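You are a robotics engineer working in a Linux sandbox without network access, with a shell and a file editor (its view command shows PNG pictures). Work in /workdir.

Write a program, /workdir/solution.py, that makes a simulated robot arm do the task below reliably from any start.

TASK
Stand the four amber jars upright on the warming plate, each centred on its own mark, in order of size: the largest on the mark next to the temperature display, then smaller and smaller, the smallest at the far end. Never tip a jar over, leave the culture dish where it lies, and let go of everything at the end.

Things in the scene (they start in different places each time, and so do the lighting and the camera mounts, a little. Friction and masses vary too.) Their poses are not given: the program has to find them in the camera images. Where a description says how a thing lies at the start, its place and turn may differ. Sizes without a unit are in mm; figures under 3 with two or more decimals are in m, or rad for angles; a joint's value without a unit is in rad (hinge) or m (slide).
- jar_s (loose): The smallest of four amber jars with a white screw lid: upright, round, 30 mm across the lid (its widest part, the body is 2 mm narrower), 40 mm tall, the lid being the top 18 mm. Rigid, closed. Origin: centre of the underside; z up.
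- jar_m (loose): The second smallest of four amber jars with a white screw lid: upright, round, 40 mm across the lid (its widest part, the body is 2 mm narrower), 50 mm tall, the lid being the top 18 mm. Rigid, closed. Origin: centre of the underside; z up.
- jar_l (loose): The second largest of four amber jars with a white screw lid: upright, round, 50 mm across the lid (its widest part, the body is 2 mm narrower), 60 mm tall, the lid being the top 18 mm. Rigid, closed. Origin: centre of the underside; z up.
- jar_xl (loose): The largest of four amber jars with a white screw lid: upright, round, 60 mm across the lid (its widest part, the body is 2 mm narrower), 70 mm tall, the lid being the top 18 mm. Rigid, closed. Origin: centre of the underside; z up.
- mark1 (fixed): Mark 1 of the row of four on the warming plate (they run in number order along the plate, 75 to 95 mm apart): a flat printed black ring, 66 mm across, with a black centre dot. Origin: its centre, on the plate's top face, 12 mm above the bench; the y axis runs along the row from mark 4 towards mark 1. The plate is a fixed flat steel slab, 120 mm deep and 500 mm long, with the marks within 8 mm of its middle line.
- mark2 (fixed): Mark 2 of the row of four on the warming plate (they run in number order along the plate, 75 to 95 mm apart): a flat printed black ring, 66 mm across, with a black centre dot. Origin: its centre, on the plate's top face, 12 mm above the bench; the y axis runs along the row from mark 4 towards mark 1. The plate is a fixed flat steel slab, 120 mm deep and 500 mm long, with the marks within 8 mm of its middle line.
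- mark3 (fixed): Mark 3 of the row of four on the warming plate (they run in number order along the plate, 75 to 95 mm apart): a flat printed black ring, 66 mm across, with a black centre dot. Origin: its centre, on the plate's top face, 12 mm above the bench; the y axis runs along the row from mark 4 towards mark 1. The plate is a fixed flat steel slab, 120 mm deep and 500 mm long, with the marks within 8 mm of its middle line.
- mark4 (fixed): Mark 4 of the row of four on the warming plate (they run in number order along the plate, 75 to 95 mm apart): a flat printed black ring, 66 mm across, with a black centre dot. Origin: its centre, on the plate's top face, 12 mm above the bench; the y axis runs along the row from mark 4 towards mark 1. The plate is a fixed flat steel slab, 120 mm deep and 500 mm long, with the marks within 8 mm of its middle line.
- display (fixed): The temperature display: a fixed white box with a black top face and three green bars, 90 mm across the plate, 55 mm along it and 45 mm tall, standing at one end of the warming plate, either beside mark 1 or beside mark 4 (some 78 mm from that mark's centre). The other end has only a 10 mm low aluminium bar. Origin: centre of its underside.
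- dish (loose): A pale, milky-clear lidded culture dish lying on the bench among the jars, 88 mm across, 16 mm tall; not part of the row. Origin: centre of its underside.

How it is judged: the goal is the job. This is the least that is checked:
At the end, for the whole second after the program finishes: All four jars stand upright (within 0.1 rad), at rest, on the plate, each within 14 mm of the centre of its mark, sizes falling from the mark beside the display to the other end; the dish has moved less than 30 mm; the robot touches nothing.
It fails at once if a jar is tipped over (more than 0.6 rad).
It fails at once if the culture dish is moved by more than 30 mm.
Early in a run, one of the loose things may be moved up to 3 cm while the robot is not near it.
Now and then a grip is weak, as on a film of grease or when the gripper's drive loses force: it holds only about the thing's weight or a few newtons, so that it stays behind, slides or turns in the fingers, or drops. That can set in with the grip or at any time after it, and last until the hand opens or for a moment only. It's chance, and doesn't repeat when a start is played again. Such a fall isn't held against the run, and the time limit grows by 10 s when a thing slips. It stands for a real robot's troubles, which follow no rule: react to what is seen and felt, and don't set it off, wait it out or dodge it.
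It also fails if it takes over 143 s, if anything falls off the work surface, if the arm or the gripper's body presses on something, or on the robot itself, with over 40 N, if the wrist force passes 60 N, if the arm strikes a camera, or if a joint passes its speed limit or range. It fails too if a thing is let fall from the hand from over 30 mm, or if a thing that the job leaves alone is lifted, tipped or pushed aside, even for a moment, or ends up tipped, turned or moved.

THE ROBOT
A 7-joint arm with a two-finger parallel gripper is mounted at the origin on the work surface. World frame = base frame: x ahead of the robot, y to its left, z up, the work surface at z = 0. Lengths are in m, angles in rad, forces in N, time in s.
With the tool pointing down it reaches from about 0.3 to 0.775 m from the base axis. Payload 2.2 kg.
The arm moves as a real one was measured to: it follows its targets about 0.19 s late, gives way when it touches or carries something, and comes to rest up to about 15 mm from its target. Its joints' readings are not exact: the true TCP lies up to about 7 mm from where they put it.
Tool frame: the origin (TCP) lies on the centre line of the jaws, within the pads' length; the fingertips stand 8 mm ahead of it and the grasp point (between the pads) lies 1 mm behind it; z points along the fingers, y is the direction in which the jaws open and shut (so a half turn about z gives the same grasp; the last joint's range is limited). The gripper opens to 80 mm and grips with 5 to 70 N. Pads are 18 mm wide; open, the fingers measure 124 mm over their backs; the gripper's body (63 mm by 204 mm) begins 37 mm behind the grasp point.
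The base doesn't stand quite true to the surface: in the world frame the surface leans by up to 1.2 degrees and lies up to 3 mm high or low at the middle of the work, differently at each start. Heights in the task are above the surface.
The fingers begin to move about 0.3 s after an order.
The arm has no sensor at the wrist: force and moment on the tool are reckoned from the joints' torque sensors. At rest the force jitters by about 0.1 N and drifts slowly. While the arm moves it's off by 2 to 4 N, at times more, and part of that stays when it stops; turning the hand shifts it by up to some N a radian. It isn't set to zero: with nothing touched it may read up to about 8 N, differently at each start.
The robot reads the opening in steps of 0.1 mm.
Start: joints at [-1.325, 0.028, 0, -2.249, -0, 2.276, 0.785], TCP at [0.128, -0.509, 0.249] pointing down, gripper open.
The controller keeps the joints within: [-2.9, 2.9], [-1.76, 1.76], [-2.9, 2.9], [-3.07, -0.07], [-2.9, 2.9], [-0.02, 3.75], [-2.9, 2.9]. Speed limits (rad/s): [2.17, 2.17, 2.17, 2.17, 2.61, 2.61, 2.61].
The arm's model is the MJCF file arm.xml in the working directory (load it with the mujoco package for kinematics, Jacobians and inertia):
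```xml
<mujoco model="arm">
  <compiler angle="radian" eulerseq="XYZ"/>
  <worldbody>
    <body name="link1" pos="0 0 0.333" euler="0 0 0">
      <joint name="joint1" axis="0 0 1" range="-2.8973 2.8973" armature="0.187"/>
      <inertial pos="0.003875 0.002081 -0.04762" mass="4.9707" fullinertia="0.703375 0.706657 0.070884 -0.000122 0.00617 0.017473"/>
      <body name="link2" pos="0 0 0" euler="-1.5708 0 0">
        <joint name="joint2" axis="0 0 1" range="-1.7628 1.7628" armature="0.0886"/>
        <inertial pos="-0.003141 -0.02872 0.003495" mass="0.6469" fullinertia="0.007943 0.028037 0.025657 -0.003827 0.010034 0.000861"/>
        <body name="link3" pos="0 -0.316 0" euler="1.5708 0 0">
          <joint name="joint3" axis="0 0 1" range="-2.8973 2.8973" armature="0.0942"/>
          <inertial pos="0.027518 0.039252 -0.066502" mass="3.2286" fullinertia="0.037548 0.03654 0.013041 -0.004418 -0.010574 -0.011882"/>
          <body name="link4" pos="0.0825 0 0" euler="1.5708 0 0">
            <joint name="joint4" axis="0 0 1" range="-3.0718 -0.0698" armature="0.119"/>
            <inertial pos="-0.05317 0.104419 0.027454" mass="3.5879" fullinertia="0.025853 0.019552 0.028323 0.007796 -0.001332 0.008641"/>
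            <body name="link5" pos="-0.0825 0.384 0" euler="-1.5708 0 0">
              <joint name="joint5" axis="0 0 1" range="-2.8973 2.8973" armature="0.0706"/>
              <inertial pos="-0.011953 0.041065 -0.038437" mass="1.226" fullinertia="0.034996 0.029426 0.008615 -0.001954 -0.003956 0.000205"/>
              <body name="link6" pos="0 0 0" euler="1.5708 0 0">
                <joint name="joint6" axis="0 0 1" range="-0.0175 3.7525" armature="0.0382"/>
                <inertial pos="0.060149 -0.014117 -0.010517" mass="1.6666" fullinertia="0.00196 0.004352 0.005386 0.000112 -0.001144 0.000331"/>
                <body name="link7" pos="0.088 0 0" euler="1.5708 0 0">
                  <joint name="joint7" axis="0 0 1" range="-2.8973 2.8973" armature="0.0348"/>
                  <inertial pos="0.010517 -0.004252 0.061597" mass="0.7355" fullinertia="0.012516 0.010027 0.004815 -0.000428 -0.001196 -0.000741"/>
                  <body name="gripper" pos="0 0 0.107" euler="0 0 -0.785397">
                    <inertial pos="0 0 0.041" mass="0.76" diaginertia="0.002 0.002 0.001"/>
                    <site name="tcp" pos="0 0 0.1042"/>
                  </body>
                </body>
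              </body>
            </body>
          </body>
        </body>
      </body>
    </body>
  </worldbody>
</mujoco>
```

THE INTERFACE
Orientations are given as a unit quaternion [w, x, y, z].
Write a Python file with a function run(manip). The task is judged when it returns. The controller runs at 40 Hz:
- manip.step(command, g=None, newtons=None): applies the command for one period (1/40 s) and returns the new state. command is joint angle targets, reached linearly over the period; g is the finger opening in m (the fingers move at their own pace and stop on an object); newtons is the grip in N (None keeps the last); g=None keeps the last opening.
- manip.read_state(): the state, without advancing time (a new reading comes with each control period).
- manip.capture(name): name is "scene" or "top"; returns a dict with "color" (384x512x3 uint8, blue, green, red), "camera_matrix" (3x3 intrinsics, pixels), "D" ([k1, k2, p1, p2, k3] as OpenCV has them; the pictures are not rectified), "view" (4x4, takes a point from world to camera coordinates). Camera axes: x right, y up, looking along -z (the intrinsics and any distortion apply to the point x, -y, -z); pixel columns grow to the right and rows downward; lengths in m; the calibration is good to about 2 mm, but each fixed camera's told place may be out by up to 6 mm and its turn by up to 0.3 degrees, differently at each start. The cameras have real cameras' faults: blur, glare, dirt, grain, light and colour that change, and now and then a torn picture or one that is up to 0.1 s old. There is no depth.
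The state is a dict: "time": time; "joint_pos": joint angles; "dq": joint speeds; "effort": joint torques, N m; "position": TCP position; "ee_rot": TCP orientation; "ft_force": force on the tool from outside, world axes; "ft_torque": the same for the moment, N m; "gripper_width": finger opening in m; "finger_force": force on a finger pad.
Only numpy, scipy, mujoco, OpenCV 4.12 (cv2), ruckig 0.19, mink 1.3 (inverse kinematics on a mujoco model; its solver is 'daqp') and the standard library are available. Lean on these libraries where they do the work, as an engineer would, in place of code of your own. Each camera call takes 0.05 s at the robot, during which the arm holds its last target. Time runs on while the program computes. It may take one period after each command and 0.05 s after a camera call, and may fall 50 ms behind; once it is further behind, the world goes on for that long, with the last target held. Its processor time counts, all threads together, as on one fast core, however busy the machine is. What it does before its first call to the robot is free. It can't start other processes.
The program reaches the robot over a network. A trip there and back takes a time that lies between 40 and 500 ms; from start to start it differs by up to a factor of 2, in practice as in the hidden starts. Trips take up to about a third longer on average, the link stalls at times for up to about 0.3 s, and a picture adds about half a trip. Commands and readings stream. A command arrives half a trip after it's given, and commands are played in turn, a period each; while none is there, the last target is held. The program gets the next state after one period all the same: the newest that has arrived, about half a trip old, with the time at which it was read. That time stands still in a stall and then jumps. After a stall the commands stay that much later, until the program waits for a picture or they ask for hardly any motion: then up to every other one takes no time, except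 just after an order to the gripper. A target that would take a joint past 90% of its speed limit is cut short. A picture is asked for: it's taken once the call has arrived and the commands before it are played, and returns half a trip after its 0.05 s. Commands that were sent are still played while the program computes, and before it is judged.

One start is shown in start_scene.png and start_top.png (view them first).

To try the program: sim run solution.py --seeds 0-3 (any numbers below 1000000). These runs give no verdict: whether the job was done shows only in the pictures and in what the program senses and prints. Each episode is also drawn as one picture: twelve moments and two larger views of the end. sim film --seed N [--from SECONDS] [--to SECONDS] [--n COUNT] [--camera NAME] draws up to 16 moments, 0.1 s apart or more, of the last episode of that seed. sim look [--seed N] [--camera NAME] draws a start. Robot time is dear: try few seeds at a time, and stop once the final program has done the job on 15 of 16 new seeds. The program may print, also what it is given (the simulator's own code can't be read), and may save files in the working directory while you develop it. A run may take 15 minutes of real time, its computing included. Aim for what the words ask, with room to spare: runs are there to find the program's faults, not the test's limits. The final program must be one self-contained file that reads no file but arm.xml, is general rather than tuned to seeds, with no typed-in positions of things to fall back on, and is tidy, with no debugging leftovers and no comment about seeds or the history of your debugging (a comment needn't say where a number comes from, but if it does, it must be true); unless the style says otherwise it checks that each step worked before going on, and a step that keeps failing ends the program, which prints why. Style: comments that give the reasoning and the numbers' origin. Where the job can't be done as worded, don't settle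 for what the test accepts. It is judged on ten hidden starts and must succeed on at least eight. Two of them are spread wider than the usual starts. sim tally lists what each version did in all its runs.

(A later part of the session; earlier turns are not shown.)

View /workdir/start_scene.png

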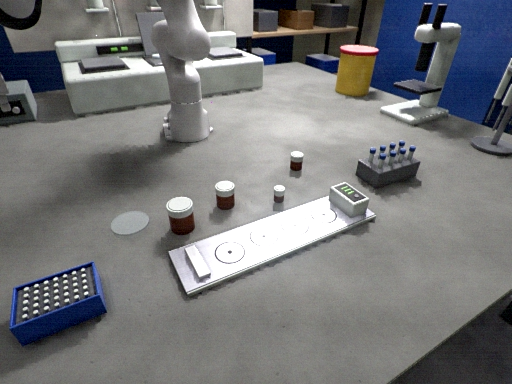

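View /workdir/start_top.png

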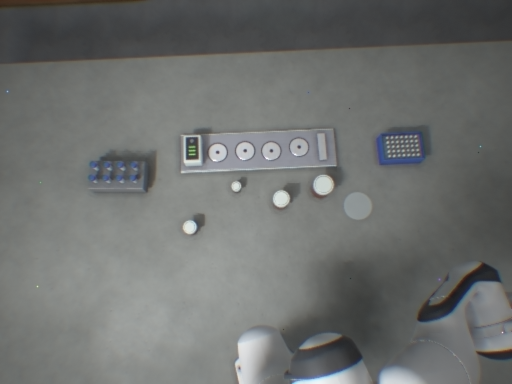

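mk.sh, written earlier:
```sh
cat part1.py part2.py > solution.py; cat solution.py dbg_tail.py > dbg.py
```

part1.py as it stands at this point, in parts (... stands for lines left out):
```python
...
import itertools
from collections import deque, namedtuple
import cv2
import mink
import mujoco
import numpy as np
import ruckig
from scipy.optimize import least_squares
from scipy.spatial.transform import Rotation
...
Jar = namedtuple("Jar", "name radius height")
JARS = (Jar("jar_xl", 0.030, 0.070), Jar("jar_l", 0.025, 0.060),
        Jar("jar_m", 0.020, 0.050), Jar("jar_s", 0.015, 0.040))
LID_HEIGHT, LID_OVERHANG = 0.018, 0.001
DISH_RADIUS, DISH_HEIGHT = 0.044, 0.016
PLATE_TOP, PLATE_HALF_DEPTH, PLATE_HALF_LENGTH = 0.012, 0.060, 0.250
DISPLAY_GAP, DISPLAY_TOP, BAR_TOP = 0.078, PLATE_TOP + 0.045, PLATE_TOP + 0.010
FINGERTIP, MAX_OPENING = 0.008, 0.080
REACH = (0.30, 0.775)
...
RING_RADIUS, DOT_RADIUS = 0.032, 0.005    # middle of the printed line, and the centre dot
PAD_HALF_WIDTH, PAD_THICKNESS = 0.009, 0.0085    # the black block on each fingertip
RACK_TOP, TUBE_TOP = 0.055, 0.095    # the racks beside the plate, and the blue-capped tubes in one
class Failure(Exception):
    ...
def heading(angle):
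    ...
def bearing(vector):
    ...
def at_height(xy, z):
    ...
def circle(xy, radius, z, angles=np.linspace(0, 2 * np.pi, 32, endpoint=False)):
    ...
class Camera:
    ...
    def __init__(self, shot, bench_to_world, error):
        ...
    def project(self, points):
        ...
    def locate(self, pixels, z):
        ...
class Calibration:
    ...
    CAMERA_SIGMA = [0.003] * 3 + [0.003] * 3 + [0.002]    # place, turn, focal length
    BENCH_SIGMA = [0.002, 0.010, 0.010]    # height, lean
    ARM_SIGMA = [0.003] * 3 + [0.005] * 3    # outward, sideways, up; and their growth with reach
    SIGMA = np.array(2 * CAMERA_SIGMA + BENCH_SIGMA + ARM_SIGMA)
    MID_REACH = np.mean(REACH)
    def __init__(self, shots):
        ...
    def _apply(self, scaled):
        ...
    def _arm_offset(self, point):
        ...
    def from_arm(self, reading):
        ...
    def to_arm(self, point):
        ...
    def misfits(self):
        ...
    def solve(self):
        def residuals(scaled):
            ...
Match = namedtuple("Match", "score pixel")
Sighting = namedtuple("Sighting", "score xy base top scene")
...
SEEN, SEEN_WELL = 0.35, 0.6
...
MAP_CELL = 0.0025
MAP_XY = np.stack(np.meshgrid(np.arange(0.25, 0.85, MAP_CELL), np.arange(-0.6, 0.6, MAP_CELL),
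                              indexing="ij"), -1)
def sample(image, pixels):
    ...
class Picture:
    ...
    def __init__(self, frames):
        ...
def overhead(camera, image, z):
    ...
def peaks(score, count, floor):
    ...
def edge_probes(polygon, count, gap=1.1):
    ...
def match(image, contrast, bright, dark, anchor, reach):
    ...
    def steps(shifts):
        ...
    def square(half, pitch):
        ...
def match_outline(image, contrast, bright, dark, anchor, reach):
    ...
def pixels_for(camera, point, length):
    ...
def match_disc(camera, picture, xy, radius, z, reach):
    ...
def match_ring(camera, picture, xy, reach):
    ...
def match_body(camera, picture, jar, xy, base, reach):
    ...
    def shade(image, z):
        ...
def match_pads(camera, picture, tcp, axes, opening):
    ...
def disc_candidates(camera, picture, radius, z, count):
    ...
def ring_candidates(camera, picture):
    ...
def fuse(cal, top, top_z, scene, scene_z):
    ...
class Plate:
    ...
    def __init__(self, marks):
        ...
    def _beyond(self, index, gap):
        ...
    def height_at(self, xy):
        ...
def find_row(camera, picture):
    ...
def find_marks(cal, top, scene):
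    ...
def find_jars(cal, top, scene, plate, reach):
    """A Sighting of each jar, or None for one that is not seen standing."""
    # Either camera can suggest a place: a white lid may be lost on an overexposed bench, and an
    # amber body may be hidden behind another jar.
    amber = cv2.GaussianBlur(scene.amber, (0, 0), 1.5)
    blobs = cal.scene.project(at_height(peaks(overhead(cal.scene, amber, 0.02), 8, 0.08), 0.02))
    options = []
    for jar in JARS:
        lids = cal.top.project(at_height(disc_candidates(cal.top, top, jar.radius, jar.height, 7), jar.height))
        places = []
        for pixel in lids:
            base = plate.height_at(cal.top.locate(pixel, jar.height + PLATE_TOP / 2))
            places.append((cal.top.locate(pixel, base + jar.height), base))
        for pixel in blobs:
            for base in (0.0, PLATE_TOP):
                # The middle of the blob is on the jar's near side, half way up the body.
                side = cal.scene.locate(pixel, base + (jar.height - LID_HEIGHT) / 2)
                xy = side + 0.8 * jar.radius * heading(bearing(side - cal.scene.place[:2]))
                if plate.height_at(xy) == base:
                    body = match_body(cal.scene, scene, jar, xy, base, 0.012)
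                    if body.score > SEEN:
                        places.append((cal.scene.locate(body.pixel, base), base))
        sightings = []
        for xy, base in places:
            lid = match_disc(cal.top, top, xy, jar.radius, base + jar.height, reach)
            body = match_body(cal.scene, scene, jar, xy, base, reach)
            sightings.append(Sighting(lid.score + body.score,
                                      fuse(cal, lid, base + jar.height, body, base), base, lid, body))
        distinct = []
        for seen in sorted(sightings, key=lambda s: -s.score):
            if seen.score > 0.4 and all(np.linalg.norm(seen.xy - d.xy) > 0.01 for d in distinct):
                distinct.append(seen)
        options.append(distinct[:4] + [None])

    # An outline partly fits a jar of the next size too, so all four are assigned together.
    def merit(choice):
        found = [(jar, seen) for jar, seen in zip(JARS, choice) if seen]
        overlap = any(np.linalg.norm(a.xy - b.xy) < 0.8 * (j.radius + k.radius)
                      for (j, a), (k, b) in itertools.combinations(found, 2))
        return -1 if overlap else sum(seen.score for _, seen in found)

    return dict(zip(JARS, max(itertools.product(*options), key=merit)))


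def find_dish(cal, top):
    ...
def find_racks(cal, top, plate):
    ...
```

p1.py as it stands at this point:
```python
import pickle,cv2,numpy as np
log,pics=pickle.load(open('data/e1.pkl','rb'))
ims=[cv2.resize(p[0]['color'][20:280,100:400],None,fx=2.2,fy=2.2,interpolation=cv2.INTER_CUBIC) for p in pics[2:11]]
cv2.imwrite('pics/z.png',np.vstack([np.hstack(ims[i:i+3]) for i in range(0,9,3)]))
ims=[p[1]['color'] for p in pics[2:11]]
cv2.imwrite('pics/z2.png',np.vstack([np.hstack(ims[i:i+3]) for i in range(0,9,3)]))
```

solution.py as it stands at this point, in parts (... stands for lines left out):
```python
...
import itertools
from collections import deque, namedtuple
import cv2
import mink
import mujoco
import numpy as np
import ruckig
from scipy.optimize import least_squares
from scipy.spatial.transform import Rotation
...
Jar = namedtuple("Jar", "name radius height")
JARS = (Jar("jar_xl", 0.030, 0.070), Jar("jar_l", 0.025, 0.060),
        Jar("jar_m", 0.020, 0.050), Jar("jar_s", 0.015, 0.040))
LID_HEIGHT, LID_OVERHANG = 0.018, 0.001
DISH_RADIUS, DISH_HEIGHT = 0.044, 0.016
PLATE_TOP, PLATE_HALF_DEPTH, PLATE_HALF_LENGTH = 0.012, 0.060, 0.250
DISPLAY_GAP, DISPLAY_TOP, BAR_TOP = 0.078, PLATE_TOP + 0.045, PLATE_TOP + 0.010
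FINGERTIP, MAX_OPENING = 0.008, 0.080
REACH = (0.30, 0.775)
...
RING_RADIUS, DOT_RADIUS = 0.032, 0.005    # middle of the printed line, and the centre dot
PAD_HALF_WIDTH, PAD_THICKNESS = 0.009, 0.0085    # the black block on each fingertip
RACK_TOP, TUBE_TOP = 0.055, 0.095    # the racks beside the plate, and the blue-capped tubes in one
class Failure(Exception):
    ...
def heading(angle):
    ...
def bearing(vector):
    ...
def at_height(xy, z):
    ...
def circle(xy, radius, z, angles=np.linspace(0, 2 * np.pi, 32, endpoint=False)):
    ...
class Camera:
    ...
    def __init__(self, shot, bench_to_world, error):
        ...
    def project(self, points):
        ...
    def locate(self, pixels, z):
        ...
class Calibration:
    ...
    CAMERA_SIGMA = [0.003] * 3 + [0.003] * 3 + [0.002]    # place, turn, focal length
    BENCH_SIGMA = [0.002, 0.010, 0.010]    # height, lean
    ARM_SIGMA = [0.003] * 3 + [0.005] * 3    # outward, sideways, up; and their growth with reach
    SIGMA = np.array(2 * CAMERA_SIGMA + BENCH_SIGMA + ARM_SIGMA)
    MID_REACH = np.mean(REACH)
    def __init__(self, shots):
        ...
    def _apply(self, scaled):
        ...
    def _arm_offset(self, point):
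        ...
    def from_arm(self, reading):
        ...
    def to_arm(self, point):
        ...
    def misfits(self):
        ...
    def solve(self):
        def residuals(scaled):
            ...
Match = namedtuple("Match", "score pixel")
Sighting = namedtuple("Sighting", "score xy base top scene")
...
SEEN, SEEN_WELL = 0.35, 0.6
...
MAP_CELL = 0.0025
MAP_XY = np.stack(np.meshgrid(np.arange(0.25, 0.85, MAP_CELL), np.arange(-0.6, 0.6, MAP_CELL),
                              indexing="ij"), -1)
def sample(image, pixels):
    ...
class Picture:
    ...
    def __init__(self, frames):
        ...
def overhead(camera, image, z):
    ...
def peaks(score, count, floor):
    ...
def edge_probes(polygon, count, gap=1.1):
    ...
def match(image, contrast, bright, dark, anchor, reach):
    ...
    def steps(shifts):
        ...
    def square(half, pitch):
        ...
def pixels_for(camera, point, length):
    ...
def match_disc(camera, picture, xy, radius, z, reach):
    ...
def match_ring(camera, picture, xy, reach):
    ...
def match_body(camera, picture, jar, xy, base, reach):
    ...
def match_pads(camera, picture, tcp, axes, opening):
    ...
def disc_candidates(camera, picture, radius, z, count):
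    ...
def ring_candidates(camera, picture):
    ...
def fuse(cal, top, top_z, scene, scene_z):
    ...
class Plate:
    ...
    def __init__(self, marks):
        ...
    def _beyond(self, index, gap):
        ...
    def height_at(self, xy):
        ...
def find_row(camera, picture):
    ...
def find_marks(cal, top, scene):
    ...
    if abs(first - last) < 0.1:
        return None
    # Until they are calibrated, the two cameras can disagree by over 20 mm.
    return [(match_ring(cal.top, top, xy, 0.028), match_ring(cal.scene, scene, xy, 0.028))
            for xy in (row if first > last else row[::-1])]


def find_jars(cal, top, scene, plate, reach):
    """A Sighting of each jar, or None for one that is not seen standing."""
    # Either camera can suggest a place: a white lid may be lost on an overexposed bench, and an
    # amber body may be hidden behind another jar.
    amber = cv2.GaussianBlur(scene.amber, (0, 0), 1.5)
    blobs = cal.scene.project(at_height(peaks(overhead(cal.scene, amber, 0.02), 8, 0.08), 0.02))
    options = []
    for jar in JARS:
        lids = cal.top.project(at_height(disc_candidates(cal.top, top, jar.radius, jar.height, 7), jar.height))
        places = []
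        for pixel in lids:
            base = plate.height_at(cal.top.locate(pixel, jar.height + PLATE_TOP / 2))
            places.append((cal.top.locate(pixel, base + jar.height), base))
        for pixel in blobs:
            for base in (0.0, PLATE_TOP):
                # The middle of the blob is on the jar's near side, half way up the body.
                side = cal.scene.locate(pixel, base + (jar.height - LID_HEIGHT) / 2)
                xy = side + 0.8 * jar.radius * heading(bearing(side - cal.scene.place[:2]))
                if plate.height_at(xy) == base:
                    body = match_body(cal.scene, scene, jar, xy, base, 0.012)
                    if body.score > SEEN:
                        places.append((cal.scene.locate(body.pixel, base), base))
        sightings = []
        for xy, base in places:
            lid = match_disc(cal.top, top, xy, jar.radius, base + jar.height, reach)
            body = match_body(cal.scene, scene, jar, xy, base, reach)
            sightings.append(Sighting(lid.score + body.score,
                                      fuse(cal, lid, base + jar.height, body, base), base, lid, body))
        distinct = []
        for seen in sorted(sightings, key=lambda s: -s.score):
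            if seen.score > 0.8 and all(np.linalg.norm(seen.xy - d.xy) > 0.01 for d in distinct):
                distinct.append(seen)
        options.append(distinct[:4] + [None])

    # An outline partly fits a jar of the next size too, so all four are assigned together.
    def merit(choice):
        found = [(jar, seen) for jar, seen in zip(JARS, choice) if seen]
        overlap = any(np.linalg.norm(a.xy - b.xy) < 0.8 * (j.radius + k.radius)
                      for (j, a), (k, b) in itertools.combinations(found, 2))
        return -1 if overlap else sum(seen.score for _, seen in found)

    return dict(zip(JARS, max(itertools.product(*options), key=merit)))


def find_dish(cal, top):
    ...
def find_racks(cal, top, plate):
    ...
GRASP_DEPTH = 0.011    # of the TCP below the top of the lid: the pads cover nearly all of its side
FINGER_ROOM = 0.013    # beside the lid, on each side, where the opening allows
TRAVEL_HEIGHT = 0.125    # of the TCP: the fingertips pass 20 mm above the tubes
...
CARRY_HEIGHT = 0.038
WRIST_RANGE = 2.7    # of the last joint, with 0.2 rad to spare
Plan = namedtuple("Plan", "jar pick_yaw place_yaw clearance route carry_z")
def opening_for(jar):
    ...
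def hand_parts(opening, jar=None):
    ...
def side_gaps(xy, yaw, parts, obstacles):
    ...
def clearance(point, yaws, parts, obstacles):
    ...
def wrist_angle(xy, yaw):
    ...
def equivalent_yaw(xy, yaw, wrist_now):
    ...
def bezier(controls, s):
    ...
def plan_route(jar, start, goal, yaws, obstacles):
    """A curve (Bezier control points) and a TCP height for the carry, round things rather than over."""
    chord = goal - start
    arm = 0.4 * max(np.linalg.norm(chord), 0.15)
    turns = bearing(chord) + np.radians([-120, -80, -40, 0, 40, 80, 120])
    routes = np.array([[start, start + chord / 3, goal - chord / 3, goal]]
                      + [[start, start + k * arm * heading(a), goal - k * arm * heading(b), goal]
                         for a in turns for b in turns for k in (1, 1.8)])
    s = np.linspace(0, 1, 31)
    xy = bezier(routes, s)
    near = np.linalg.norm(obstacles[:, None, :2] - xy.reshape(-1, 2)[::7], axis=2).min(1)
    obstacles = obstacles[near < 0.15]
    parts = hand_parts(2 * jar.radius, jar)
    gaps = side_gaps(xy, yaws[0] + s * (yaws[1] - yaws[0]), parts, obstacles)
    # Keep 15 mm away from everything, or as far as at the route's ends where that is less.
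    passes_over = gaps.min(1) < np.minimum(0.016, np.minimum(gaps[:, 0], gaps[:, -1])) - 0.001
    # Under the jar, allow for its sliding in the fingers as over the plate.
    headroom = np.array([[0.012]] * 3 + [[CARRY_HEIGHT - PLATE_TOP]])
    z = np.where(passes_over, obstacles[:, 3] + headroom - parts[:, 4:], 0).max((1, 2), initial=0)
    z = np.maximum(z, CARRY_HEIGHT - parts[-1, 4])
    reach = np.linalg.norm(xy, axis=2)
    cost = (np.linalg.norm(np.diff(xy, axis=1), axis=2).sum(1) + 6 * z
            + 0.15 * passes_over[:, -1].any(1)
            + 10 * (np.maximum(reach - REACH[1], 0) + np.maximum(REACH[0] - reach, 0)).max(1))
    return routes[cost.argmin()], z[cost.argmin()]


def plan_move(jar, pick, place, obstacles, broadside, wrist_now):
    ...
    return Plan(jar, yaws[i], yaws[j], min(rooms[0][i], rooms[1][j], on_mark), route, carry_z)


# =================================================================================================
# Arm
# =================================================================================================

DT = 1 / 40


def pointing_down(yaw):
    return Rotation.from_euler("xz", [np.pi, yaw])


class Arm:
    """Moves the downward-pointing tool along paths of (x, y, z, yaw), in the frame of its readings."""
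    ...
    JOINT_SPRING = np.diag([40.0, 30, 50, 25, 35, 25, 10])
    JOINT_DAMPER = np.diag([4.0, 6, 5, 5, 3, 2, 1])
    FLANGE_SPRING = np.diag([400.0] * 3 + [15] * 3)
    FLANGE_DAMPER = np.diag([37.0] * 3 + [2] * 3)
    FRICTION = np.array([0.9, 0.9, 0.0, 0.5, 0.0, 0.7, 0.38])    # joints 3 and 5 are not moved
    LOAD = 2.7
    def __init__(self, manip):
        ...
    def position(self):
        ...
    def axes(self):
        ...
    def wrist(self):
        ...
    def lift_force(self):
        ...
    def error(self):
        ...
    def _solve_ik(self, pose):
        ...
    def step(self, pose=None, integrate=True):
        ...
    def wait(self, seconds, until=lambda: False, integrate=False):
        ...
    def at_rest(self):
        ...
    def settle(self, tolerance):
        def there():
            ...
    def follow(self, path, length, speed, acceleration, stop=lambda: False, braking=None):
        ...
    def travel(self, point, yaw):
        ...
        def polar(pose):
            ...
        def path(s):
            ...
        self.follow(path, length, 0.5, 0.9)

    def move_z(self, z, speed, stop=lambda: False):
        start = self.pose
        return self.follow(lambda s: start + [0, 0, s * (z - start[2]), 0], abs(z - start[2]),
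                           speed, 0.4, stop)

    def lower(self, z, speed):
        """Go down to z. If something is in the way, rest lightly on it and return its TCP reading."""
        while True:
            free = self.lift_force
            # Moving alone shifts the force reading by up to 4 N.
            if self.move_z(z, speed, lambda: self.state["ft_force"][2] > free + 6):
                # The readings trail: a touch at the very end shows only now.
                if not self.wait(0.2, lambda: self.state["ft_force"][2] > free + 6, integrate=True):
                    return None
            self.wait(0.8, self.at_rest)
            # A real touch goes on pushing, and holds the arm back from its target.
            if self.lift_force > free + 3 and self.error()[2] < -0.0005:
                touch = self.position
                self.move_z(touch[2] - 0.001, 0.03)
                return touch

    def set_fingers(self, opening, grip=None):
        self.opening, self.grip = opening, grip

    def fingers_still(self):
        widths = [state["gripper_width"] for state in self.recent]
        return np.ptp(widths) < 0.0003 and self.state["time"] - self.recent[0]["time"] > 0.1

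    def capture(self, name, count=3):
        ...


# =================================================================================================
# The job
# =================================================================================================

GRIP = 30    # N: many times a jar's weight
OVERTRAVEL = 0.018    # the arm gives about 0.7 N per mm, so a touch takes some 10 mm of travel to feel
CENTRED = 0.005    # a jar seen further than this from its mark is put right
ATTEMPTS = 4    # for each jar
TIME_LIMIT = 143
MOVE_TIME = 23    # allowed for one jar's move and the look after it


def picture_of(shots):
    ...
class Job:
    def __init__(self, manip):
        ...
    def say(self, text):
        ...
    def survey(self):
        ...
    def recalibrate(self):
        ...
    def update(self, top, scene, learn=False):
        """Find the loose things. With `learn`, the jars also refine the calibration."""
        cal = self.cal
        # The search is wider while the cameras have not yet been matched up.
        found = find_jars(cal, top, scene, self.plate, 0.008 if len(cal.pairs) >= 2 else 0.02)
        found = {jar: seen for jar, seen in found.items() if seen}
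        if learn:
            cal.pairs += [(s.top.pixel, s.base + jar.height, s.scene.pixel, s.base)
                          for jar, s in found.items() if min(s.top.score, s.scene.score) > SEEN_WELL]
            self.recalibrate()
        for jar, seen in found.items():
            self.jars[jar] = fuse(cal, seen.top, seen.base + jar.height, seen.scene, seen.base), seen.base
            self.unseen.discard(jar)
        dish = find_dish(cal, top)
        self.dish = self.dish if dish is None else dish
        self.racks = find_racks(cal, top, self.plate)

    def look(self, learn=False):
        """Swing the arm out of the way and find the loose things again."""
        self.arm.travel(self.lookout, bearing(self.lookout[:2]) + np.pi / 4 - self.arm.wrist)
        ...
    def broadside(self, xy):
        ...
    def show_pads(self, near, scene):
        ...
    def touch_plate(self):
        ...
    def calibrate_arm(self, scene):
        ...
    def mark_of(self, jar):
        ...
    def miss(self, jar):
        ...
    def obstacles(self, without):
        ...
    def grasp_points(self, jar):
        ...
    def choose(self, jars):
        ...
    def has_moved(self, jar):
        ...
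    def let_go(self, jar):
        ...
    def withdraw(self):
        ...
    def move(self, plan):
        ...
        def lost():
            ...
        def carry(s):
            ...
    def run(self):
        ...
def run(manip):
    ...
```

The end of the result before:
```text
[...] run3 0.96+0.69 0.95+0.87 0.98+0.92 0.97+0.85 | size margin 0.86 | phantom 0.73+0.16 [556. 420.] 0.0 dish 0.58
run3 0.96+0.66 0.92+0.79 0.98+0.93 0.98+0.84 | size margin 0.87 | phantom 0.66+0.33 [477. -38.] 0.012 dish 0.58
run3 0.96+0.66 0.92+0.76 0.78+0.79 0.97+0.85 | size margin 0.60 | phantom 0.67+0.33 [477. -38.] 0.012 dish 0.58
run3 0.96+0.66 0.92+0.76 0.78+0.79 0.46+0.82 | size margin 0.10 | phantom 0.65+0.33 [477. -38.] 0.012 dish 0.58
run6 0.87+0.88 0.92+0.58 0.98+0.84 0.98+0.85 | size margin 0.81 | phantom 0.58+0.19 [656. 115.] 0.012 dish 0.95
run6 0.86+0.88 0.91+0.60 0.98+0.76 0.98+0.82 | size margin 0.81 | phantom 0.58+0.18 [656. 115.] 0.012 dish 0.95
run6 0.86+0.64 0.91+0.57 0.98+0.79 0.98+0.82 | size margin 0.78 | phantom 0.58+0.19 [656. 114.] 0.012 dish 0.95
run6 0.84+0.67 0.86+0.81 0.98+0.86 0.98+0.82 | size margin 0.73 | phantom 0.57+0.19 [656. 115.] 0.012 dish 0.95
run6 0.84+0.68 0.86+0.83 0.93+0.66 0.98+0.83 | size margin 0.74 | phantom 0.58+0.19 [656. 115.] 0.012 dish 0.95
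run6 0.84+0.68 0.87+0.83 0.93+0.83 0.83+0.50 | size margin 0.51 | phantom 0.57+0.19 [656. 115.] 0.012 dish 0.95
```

```bash
cd /workdir; python - <<'E'
s=open('part1.py').read()
s=s.replace('''def find_jars(cal, top, scene, plate, reach):
    """A Sighting of each jar, or None for one that is not seen standing."""
''','''def find_jars(cal, top, scene, plate, reach, racks, expected):
    """A Sighting of each jar, or None for one that is not seen standing.

    `expected` gives the (xy, height of the foot) where jars were last seen or left.
    """
    def believable(seen):
        # From above, the marks and parts of the racks pass for lids; there the body must show too.
        if seen.base or (np.linalg.norm(racks - seen.xy, axis=1) < 0.04).any():
            return seen.score > 0.8 and seen.scene.score > 0.25
        return seen.score > 0.8

''')
s=s.replace('''        places = []
        for pixel in lids:''','''        places = [expected[jar]] if jar in expected else []
        for pixel in lids:''')
s=s.replace("if seen.score > 0.4 and all(","if believable(seen) and all(")
s=s.replace('''        return -1 if overlap else sum(seen.score for _, seen in found)
''','''        stayed = sum(jar in expected and np.linalg.norm(seen.xy - expected[jar][0]) < 0.01
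                     for jar, seen in found)
        return -1 if overlap else sum(seen.score for _, seen in found) + 0.2 * stayed
''')
open('part1.py','w').write(s)

s=open('part2.py').read()
s=s.replace('''        # The search is wider while the cameras have not yet been matched up.
        found = find_jars(cal, top, scene, self.plate, 0.008 if len(cal.pairs) >= 2 else 0.02)
''','''        self.racks = find_racks(cal, top, self.plate)
        # The search is wider while the cameras have not yet been matched up.
        reach = 0.008 if len(cal.pairs) >= 2 else 0.025
        found = find_jars(cal, top, scene, self.plate, reach, self.racks, self.jars)
''').replace('''        self.dish = self.dish if dish is None else dish
        self.racks = find_racks(cal, top, self.plate)
''','''        self.dish = self.dish if dish is None else dish
''')
a=s.index('    def lower('); b=s.index('    def set_fingers')
s=s[:a]+'''    def lower(self, z, speed):
        """Go down to z. If something is in the way, rest lightly on it and return its TCP reading."""
        free = self.lift_force
        while True:
            # Moving alone shifts the force reading by up to 4 N.
            arrived = self.move_z(z, speed, lambda: self.state["ft_force"][2] > free + 6)
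            self.wait(0.8, self.at_rest)
            # A real touch goes on pushing and holds the arm back; each alone can be friction.
            push, held_back = self.lift_force - free, -self.error()[2]
            if push > 1.5 and held_back > 0.002 and push + STIFFNESS * held_back > 6:
                touch = self.position
                self.move_z(touch[2] - 0.001, 0.04)
                return touch
            if arrived:
                return None
            if held_back < 0.002:
                free = self.lift_force

'''+s[b:]
s=s.replace("DT = 1 / 40\n","DT = 1 / 40\nSTIFFNESS = 700    # N/m, roughly, as measured when pressing down on the plate\n")
s=s.replace("# the arm gives about 0.7 N per mm, so a touch takes some 10 mm of travel to feel","# the arm is soft: a touch takes some 10 mm of travel to feel")
a=s.index('    # Keep 15 mm away'); b=s.index('    return routes[cost')
s=s[:a]+'''    # Pass over whatever comes within 10 mm, unless it is that near at the route's ends anyway.
    passes_over = gaps.min(1) < np.minimum(0.012, np.minimum(gaps[:, 0], gaps[:, -1])) - 0.002
    # Under the jar, allow for its sliding in the fingers, as over the plate.
    headroom = np.array([[0.012]] * 3 + [[CARRY_HEIGHT - PLATE_TOP]])
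    clear_at = obstacles[:, 3] + headroom - parts[:, 4:]
    z = np.maximum(np.where(passes_over, clear_at, 0).max((1, 2), initial=0), CARRY_HEIGHT - parts[-1, 4])
    crowding = np.where(clear_at > z[:, None, None, None], 0.03 - gaps, 0).max((2, 3), initial=0).mean(1)
    reach = np.linalg.norm(xy, axis=2)
    out_of_reach = np.maximum(np.maximum(reach - REACH[1], REACH[0] - reach), 0).max(1)
    # In metres of detour that each is worth.
    cost = (np.linalg.norm(np.diff(xy, axis=1), axis=2).sum(1) + 8 * z + 15 * crowding
            + 0.15 * passes_over[:, -1].any(1) + 50 * out_of_reach)
'''+s[b:]
open('part2.py','w').write(s)
E
sh mk.sh; python margins.py data/g*.pkl data/run*.pkl | grep -c -e '---- *[0-9 ].*size'; python margins.py data/g*.pkl data/run*.pkl | cut -d'|' -f3 | grep -v -e ----
cat > tp.py <<'E'
import pickle,sys,time
exec(open('solution.py').read())
ims=[]
class FA:
    wrist=.78; state={'time':0}
    def capture(s,n): return d[n][:3]
for f in sys.argv[1:]:
    d=pickle.load(open(f,'rb'))
    j=Job.__new__(Job);j.arm=FA();j.jars={};j.unseen=set(JARS);j.dish=None;j.survey()
    im=d['top'][0]['color'];im=np.clip(im*(130/np.median(im)),0,255).astype('u1');im=cv2.resize(im,None,fx=2,fy=2,interpolation=cv2.INTER_CUBIC)
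    def draw(P,col,cl=True): cv2.polylines(im,[((j.cal.top.project(P)*2+.5)*8).astype('i4')],cl,col,1,cv2.LINE_AA,3)
    todo=list(JARS);out=[]
    while todo:
        t=time.process_time();p=j.choose(todo);t=time.process_time()-t;todo.remove(p.jar)
        col=((0,0,255),(0,200,0),(255,0,0),(255,0,255))[JARS.index(p.jar)]
        draw(at_height(bezier(p.route,np.linspace(0,1,30)),.05),col,False)
        for xy,yaw in((p.route[0],p.pick_yaw),(p.route[-1],p.place_yaw)):
            h=opening_for(p.jar)/2+.022
            draw(at_height([xy+a*.011*heading(yaw)+b*h*heading(yaw+np.pi/2) for a,b in((1,1),(1,-1),(-1,-1),(-1,1))],.05),col)
        out.append('%s c%.0f z%.0f t%.2f'%(p.jar.name[4:],p.clearance*1e3,(p.carry_z-p.jar.height+GRASP_DEPTH)*1e3,t))
        j.jars[p.jar]=j.mark_of(p.jar),PLATE_TOP;j.arm.wrist=wrist_angle(p.route[-1],p.place_yaw)
    print(f,out);ims.append(im[170:520,180:860])
ims+=[ims[0]*0]*(-len(ims)%3)
cv2.imwrite('pics/z.png',np.vstack([np.hstack(ims[i:i+3]) for i in range(0,len(ims),3)]))
E
OMP_NUM_THREADS=1 python tp.py data/g*.pkl
```

View /workdir/pics/z.png

```text
0
 phantom 0.66+0.33 [477. -38.] 0.012 dish 0.58
 phantom 0.67+0.33 [477. -38.] 0.012 dish 0.58
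 phantom 0.65+0.33 [477. -38.] 0.012 dish 0.58
data/g00.pkl ['xl c15 z38 t0.08', 'l c24 z38 t0.02', 'm c26 z38 t0.01', 's c25 z38 t0.03']
data/g01.pkl ['xl c15 z38 t0.04', 'l c25 z38 t0.05', 'm c21 z38 t0.02', 's c27 z38 t0.01']
data/g02.pkl ['xl c15 z38 t0.01', 'l c23 z38 t0.01', 'm c26 z38 t0.04', 's c26 z38 t0.04']
data/g03.pkl ['xl c15 z38 t0.01', 'l c22 z38 t0.04', 'm c23 z38 t0.02', 's c1 z38 t0.11']
data/g04.pkl ['xl c15 z38 t0.02', 'l c22 z38 t0.04', 'm c25 z38 t0.02', 's c27 z38 t0.01']
data/g05.pkl ['xl c15 z38 t0.05', 'l c26 z38 t0.05', 'm c26 z38 t0.02', 's c26 z38 t0.02']
data/g06.pkl ['xl c15 z38 t0.04', 'l c26 z38 t0.02', 'm c20 z38 t0.02', 's c26 z38 t0.04']
data/g07.pkl ['xl c15 z38 t0.01', 'l c26 z38 t0.01', 'm c25 z38 t0.01', 's c26 z38 t0.01']
data/g08.pkl ['xl c15 z38 t0.07', 'l c23 z38 t0.13', 'm c27 z38 t0.02', 's c25 z38 t0.01']
data/g09.pkl ['xl c15 z38 t0.01', 'l c24 z38 t0.04', 'm c24 z38 t0.02', 's c30 z38 t0.01']
data/g10.pkl ['xl c15 z38 t0.03', 'l c23 z38 t0.08', 'm c25 z38 t0.02', 's c24 z38 t0.01']
data/g11.pkl ['xl c15 z38 t0.04', 'l c20 z38 t0.02', 'm c29 z38 t0.04', 's c33 z38 t0.06']
data/g12.pkl ['xl c15 z83 t0.05', 'l c17 z38 t0.04', 'm c25 z38 t0.01', 's c26 z38 t0.10']
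data/g13.pkl ['xl c15 z38 t0.06', 'l c23 z42 t0.05', 'm c29 z38 t0.01', 's c29 z38 t0.01']
data/g14.pkl ['xl c15 z38 t0.01', 'l c23 z38 t0.01', 'm c26 z38 t0.08', 's c29 z38 t0.02']
data/g15.pkl ['xl c15 z38 t0.07', 'l c17 z38 t0.02', 'm c26 z38 t0.02', 's c26 z38 t0.01']
```

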